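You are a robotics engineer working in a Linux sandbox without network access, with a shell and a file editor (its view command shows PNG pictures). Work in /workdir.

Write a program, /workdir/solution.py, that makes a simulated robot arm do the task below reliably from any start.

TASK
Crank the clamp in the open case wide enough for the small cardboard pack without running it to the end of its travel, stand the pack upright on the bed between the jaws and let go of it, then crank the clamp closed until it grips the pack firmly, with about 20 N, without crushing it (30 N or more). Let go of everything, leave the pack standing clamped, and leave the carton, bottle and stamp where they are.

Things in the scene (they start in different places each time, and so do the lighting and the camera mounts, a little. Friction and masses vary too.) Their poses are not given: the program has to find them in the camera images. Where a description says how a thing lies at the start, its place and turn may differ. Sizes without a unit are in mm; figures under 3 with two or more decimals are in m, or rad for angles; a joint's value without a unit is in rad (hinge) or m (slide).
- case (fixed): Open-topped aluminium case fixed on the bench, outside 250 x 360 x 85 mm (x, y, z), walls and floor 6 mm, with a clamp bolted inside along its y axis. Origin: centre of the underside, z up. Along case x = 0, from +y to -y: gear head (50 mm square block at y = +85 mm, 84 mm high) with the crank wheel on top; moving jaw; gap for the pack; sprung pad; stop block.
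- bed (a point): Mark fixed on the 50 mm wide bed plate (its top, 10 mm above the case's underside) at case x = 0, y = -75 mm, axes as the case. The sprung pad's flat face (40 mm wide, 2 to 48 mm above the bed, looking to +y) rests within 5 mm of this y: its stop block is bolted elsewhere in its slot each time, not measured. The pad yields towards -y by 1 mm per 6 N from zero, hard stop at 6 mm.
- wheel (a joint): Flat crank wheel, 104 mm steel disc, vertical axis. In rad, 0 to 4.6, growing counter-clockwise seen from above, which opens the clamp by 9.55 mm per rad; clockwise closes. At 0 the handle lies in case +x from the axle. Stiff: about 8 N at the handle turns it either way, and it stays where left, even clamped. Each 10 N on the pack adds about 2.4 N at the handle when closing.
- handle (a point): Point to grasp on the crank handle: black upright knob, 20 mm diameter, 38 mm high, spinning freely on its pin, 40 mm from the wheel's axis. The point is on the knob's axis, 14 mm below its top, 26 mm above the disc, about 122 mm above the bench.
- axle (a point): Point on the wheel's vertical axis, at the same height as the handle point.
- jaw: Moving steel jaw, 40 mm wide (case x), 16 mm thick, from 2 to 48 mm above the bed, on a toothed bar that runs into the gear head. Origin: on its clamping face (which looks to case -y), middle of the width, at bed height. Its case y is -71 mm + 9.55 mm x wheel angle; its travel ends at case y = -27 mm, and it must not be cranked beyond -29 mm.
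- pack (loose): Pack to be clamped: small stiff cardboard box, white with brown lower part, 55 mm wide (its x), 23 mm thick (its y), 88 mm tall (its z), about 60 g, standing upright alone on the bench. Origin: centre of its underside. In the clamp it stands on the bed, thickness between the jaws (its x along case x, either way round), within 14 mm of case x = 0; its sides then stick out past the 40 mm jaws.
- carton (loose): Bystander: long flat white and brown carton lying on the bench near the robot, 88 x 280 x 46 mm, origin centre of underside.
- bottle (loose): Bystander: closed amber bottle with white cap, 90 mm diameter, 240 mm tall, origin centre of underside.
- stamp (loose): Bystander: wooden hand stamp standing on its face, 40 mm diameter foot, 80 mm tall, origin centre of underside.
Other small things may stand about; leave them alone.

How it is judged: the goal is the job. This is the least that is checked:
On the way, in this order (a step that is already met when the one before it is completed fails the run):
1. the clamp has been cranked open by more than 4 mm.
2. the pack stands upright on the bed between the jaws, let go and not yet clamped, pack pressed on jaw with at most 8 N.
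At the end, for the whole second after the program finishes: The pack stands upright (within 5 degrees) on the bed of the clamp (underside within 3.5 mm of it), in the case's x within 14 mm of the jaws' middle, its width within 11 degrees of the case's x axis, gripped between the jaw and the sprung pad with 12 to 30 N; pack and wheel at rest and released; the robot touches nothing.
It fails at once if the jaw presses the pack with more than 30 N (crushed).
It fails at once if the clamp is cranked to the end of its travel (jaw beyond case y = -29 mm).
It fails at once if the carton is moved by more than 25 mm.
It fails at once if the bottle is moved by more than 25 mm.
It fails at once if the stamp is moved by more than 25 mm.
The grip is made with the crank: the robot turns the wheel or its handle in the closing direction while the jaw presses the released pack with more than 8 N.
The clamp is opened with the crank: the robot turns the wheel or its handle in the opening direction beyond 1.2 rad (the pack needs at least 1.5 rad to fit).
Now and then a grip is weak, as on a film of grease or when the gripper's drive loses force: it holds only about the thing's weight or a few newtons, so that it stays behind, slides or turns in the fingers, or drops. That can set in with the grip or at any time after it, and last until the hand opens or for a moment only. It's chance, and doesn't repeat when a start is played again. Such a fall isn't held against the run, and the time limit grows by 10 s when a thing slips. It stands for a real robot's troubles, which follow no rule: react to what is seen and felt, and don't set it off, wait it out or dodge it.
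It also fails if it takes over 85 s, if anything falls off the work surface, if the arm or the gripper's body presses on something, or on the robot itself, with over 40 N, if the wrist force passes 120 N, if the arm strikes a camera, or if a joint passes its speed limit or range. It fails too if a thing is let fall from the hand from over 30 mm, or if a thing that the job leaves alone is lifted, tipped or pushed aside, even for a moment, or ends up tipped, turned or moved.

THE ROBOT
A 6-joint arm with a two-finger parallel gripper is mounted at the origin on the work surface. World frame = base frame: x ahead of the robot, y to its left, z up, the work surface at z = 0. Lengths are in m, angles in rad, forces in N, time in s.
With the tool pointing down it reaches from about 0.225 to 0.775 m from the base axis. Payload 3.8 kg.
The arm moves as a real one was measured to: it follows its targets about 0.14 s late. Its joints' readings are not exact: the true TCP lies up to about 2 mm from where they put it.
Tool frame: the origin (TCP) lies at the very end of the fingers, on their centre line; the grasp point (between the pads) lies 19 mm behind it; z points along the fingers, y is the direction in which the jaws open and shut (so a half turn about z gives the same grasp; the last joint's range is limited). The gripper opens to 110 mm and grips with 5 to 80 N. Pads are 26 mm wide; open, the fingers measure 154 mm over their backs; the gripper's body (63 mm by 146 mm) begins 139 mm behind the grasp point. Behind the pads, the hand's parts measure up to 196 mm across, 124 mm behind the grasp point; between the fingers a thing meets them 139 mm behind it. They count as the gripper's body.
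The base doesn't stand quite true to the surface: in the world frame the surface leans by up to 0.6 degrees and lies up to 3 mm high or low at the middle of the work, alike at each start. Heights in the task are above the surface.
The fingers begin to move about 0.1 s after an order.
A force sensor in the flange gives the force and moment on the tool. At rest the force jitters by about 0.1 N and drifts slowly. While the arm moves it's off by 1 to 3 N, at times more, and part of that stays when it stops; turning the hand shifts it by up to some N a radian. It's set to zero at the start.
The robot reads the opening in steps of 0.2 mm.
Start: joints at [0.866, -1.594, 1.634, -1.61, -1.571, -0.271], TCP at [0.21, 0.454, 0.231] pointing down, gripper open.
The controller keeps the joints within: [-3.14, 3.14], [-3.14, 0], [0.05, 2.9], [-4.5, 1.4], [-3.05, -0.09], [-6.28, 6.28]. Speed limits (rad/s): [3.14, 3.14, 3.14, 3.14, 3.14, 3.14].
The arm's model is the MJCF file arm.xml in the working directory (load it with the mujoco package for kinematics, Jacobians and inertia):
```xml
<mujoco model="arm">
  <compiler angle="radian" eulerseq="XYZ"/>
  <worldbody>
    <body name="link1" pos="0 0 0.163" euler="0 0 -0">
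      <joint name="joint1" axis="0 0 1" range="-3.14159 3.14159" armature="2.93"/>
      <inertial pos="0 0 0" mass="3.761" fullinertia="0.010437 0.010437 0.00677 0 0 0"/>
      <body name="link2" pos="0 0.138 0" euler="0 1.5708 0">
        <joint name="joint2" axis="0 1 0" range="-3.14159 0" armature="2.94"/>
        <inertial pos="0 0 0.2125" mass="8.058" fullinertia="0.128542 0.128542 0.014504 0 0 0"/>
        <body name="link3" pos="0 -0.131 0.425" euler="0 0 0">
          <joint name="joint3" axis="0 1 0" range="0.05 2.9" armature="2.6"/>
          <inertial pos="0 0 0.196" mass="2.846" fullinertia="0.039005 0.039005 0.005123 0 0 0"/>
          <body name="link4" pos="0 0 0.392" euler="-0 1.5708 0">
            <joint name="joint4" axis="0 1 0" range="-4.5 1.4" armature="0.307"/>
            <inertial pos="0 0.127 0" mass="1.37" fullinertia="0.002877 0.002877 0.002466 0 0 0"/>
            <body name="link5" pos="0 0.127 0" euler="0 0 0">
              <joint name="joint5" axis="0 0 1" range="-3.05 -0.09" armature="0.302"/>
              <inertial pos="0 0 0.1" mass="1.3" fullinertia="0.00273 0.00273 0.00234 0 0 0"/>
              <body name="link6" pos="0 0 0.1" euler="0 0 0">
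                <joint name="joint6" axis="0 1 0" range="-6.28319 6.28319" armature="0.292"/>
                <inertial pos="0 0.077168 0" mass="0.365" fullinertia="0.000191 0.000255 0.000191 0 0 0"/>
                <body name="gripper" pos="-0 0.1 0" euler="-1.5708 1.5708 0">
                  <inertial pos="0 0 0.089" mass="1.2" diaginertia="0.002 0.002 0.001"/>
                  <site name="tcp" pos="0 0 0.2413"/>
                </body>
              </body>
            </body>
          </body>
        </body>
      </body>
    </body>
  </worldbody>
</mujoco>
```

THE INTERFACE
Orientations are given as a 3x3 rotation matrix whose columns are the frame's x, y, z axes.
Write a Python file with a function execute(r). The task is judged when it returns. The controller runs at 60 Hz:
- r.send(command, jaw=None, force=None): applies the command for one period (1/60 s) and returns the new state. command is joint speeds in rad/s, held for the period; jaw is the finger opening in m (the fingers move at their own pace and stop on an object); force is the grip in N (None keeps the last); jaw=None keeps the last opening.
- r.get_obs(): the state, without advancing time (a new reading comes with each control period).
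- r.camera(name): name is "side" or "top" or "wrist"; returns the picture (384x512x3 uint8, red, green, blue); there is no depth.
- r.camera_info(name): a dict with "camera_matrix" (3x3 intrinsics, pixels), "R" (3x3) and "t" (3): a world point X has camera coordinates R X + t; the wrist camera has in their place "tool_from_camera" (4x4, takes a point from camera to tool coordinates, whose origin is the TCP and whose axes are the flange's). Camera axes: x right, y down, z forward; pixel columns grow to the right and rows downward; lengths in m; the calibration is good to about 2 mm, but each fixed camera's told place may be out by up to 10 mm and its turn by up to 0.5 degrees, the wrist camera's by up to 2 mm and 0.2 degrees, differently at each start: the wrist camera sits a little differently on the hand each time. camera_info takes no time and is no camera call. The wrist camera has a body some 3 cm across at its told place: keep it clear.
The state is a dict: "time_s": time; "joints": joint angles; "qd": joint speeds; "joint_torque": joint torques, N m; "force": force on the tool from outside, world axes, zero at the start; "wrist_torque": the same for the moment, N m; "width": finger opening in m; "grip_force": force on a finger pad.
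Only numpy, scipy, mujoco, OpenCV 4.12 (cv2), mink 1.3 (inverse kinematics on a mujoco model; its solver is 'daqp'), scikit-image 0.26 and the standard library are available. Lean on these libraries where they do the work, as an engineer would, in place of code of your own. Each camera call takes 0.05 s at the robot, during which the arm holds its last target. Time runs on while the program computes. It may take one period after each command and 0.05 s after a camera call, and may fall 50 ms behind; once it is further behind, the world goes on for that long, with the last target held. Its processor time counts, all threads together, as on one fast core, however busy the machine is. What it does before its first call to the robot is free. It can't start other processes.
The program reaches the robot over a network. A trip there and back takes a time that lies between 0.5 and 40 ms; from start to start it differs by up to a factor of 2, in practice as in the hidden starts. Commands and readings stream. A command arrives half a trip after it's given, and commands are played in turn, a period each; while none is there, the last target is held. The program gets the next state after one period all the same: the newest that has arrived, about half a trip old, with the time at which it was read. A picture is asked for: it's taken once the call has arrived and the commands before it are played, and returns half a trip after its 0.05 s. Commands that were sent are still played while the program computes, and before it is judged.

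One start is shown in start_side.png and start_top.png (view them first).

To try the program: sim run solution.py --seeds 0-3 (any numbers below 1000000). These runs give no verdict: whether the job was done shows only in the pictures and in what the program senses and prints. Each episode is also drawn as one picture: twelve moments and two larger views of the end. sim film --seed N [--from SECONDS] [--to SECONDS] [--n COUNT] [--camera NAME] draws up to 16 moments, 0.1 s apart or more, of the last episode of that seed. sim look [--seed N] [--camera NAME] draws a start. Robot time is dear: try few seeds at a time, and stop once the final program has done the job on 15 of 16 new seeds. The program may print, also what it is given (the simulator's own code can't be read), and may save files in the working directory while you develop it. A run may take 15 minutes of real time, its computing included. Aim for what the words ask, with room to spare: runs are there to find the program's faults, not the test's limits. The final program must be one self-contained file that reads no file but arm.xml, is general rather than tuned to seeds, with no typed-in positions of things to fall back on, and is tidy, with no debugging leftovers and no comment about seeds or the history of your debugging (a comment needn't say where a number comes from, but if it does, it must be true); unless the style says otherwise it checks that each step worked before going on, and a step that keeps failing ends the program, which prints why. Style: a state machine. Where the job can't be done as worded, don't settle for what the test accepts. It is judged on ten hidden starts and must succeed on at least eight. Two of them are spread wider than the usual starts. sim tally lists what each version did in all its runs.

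```bash
cd /workdir; ls -la; cat arm.xml | head -5; sim --help; nproc; python -V
```

View /workdir/start_side.png

View /workdir/start_top.png

```text
total 512
drwxr-xr-x  3 agent agent   4096 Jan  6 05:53 .
drwxr-xr-x 23 root  root    4096 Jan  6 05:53 ..
-rw-r--r--  1 agent agent   1907 Jan  1  1970 arm.xml
drwxr-xr-x  2 agent agent   4096 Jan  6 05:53 pics
-rw-r--r--  1 agent agent 263979 Jan  1  1970 start_side.png
-rw-r--r--  1 agent agent 240803 Jan  1  1970 start_top.png
<mujoco model="arm">
  <compiler angle="radian" eulerseq="XYZ"/>
  <worldbody>
    <body name="link1" pos="0 0 0.163" euler="0 0 -0">
      <joint name="joint1" axis="0 0 1" range="-3.14159 3.14159" armature="2.93"/>
usage: sim [-h] {run,look,film,tally} ...

positional arguments:
  {run,look,film,tally}

options:
  -h, --help            show this help message and exit
4
Python 3.13.15
```

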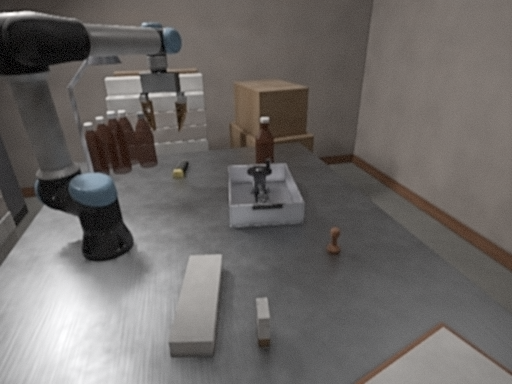

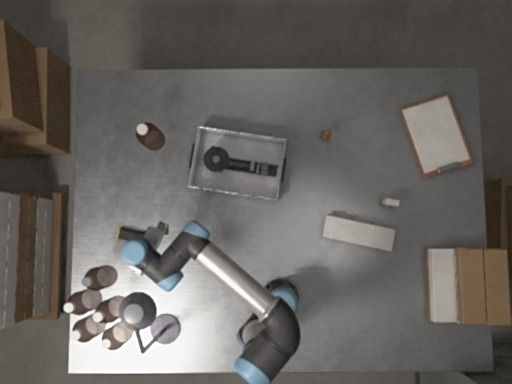

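```bash
cd /workdir; sim run --help; sim look --help; sim film --help; sim tally; ls pics; for s in 1 2 3; do sim look --seed $s; done; ls pics
```

```text
usage: sim run [-h] [--seeds SEEDS] [--film] program

positional arguments:
  program

options:
  -h, --help     show this help message and exit
  --seeds SEEDS
  --film
usage: sim look [-h] [--seed SEED] [--camera CAMERA]

options:
  -h, --help       show this help message and exit
  --seed SEED
  --camera CAMERA
usage: sim film [-h] [--seed SEED] [--from START] [--to STOP] [--n N]
                [--camera CAMERA]

options:
  -h, --help       show this help message and exit
  --seed SEED
  --from START
  --to STOP
  --n N
  --camera CAMERA
no runs yet
picture: /workdir/pics/look_1.png
picture: /workdir/pics/look_2.png
picture: /workdir/pics/look_3.png
look_1.png
look_2.png
look_3.png
```

View /workdir/pics/look_1.png

View /workdir/pics/look_2.png

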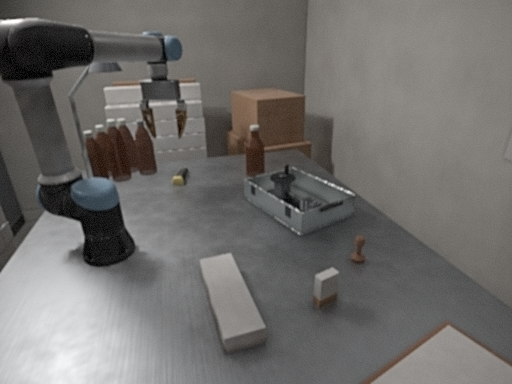

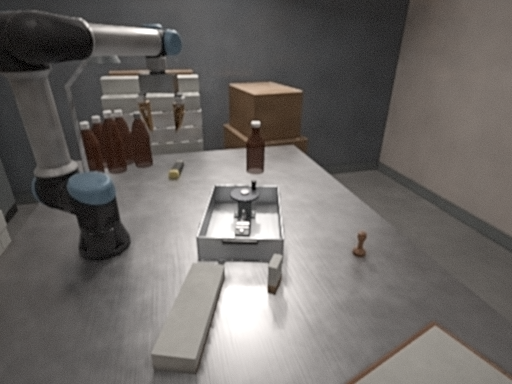

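```bash
cd /workdir; mkdir -p dev/looks; for s in $(seq 0 23); do for c in top side; do sim look --seed $s --camera $c >/dev/null; f=$(ls -t pics/look* | head -1); cp $f dev/looks/${c}_$s.png; done; done; sim look --seed 0 --camera wrist; ls pics | head -50
python -c "
import cv2,numpy as np
for c in ['top','side']:
  for k in range(2):
    ims=[cv2.imread(f'dev/looks/{c}_{s}.png') for s in range(12*k,12*k+12)]
    print(ims[0].shape)
    cv2.imwrite(f'dev/{c}_m{k}.png',np.vstack([np.hstack(ims[i*4:i*4+4]) for i in range(3)]))
"
```

```text
picture: /workdir/pics/look_52.png
look_1.png
look_10.png
look_11.png
look_12.png
look_13.png
look_14.png
look_15.png
look_16.png
look_17.png
look_18.png
look_19.png
look_2.png
look_20.png
look_21.png
look_22.png
look_23.png
look_24.png
look_25.png
look_26.png
look_27.png
look_28.png
look_29.png
look_3.png
look_30.png
look_31.png
look_32.png
look_33.png
look_34.png
look_35.png
look_36.png
look_37.png
look_38.png
look_39.png
look_4.png
look_40.png
look_41.png
look_42.png
look_43.png
look_44.png
look_45.png
look_46.png
look_47.png
look_48.png
look_49.png
look_5.png
look_50.png
look_51.png
look_52.png
look_6.png
look_7.png
(384, 512, 3)
(384, 512, 3)
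(384, 512, 3)
(384, 512, 3)
```

View /workdir/dev/top_m0.png

View /workdir/dev/top_m1.png

View /workdir/dev/side_m0.png

View /workdir/pics/look_52.png

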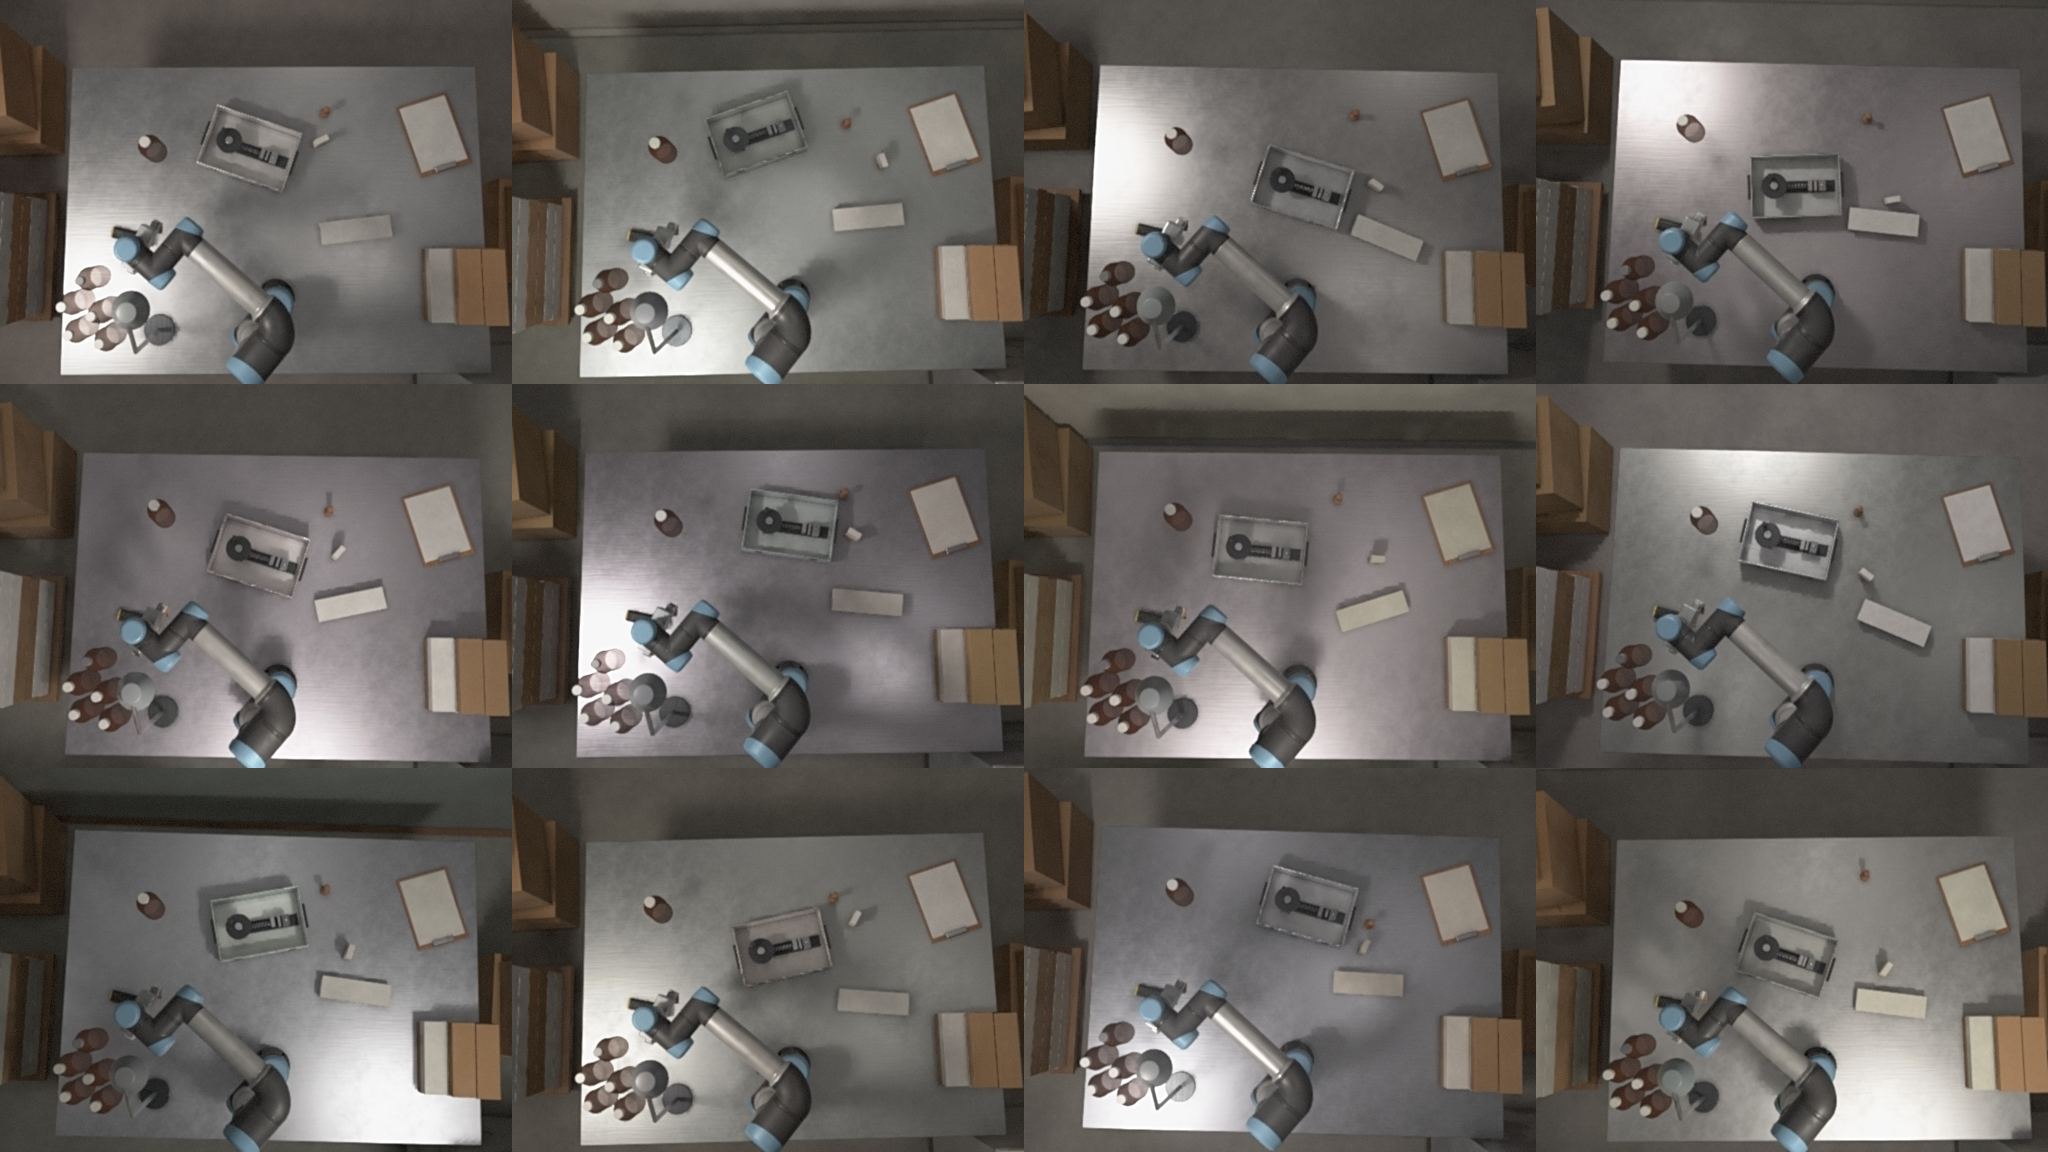

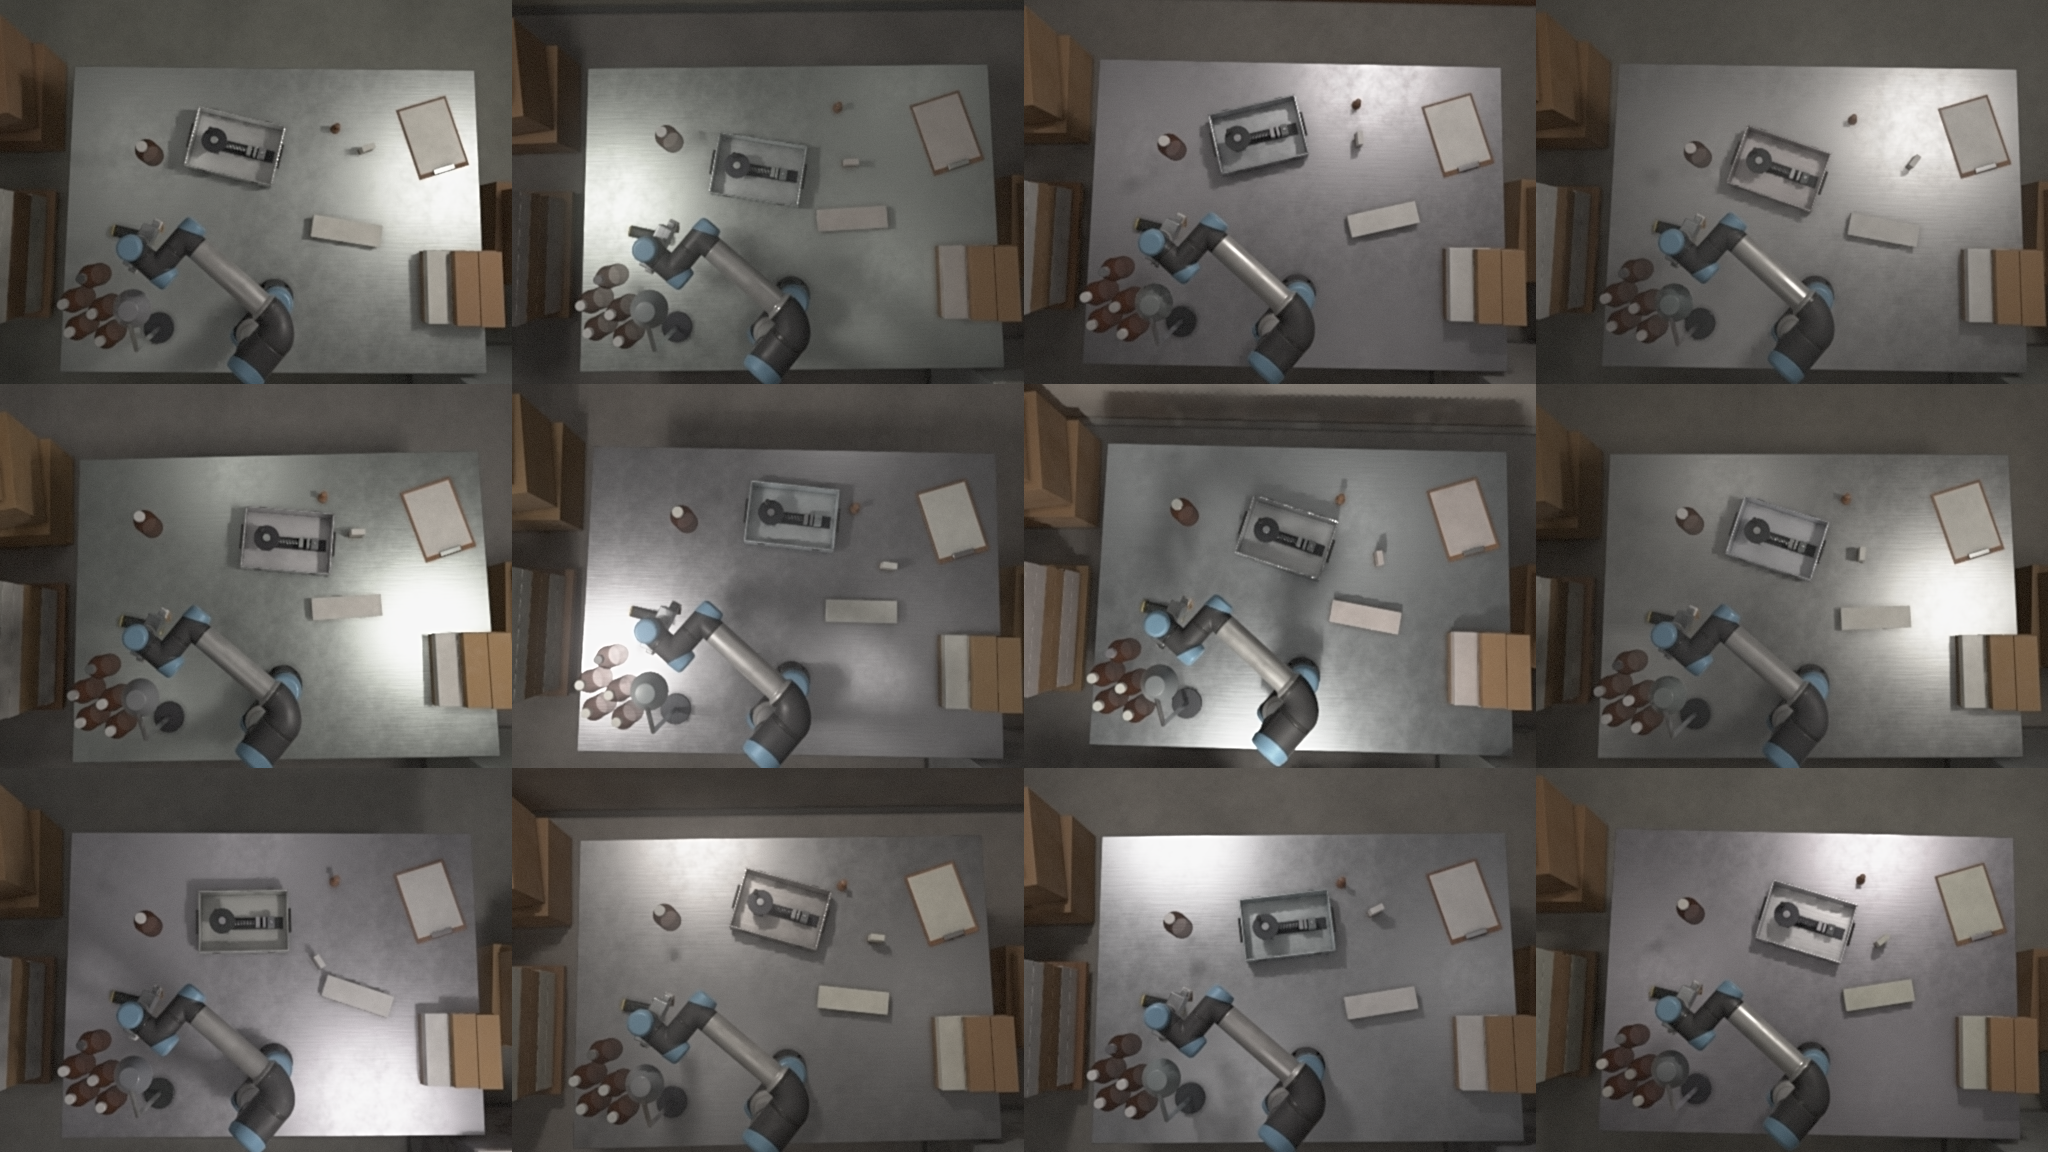

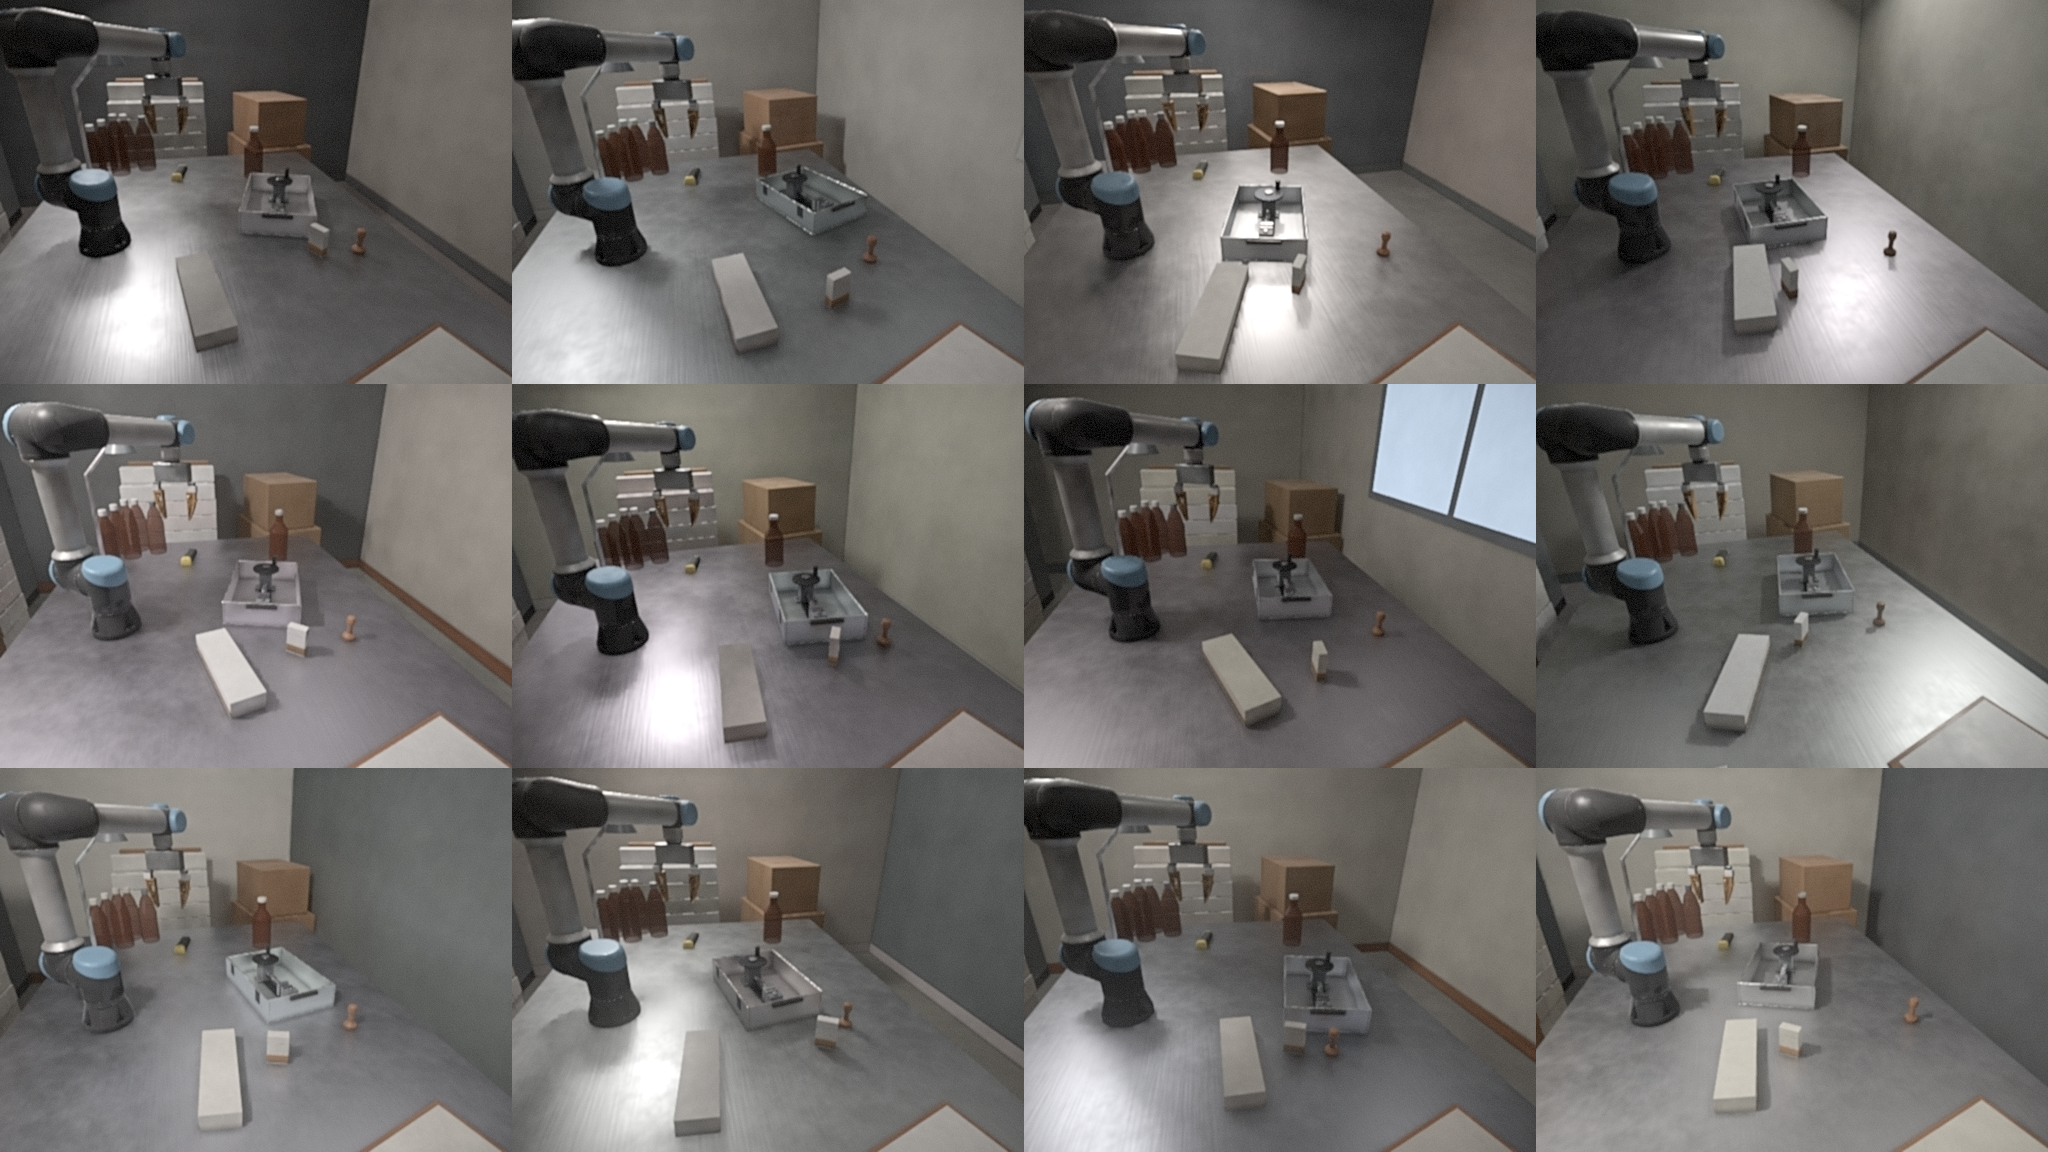

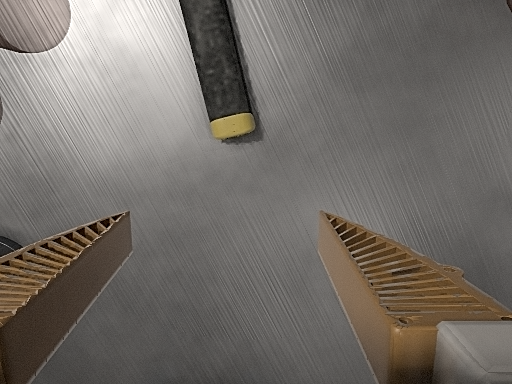

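```bash
cd /workdir; mkdir -p dev/data; cat > dev/probe0.py <<'E'
import numpy as np, mujoco, cv2, pickle
np.set_printoptions(precision=4,suppress=True)
def execute(r):
    o=r.get_obs(); print(o)
    m=mujoco.MjModel.from_xml_path('arm.xml'); d=mujoco.MjData(m); d.qpos[:]=o['joints']; mujoco.mj_forward(m,d)
    print(d.site_xpos[0], d.site_xmat[0].reshape(3,3))
    infos={n:r.camera_info(n) for n in ('top','side','wrist')}
    for n in infos: print(n,infos[n])
    pickle.dump(infos,open('dev/data/infos0.pkl','wb'))
E
sim run dev/probe0.py --seeds 0
```

```text
seed 0: ran (1.3 s)
  peaks (forces smoothed over 0.04 s; joint_speed as a share of its limit): {'wrist_N': 0.04, 'joint_speed': 0.0}
  printed:
    {'time_s': 0.0, 'joints': array([ 0.8657, -1.5943,  1.6338, -1.6103, -1.5708, -0.2713]), 'qd': array([ 0.0019, -0.001 , -0.0025, -0.0021, -0.0022, -0.0003]), 'joint_torque': array([ -0.1012, -23.2162, -24.5807,  -2.8521,  -0.015 ,   0.009 ]), 'force': array([0., 0., 0.]), 'wrist_torque': array([-0.    , -0.0006,  0.0003]), 'grip_force': 0.0, 'width': 0.110547}
    [0.2102 0.4537 0.2311] [[-0.4203 -0.9074 -0.    ]
     [-0.9074  0.4203 -0.    ]
     [ 0.      0.     -1.    ]]
    top {'camera_matrix': array([[525.7161,   0.    , 257.5432],
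           [  0.    , 525.7161, 175.3695],
           [  0.    ,   0.    ,   1.    ]]), 'R': array([[-0.0102, -0.9999,  0.0015],
           [-0.9936,  0.0099, -0.1129],
           [ 0.1129, -0.0026, -0.9936]]), 't': array([0.076 , 0.4928, 2.1076])}
    side {'camera_matrix': array([[323.4999,   0.    , 252.5477],
           [  0.    , 323.4999, 193.0107],
           [  0.    ,   0.    ,   1.    ]]), 'R': array([[ 0.9717, -0.2364,  0.0017],
           [-0.0938, -0.3922, -0.9151],
           [ 0.217 ,  0.889 , -0.4033]]), 't': array([-0.4565,  0.1609,  1.011 ])}
    wrist {'camera_matrix': array([[392.9706,   0.    , 251.3221],
           [  0.    , 392.9706, 190.4545],
           [  0.    ,   0.    ,   1.    ]]), 'tool_from_camera': array([[ 0.0008,  0.9747,  0.2236, -0.0733],
           [-1.    ,  0.0008,  0.0002, -0.0154],
           [-0.    , -0.2236,  0.9747, -0.2211],
           [ 0.    ,  0.    ,  0.    ,  1.    ]])}
1 run
```

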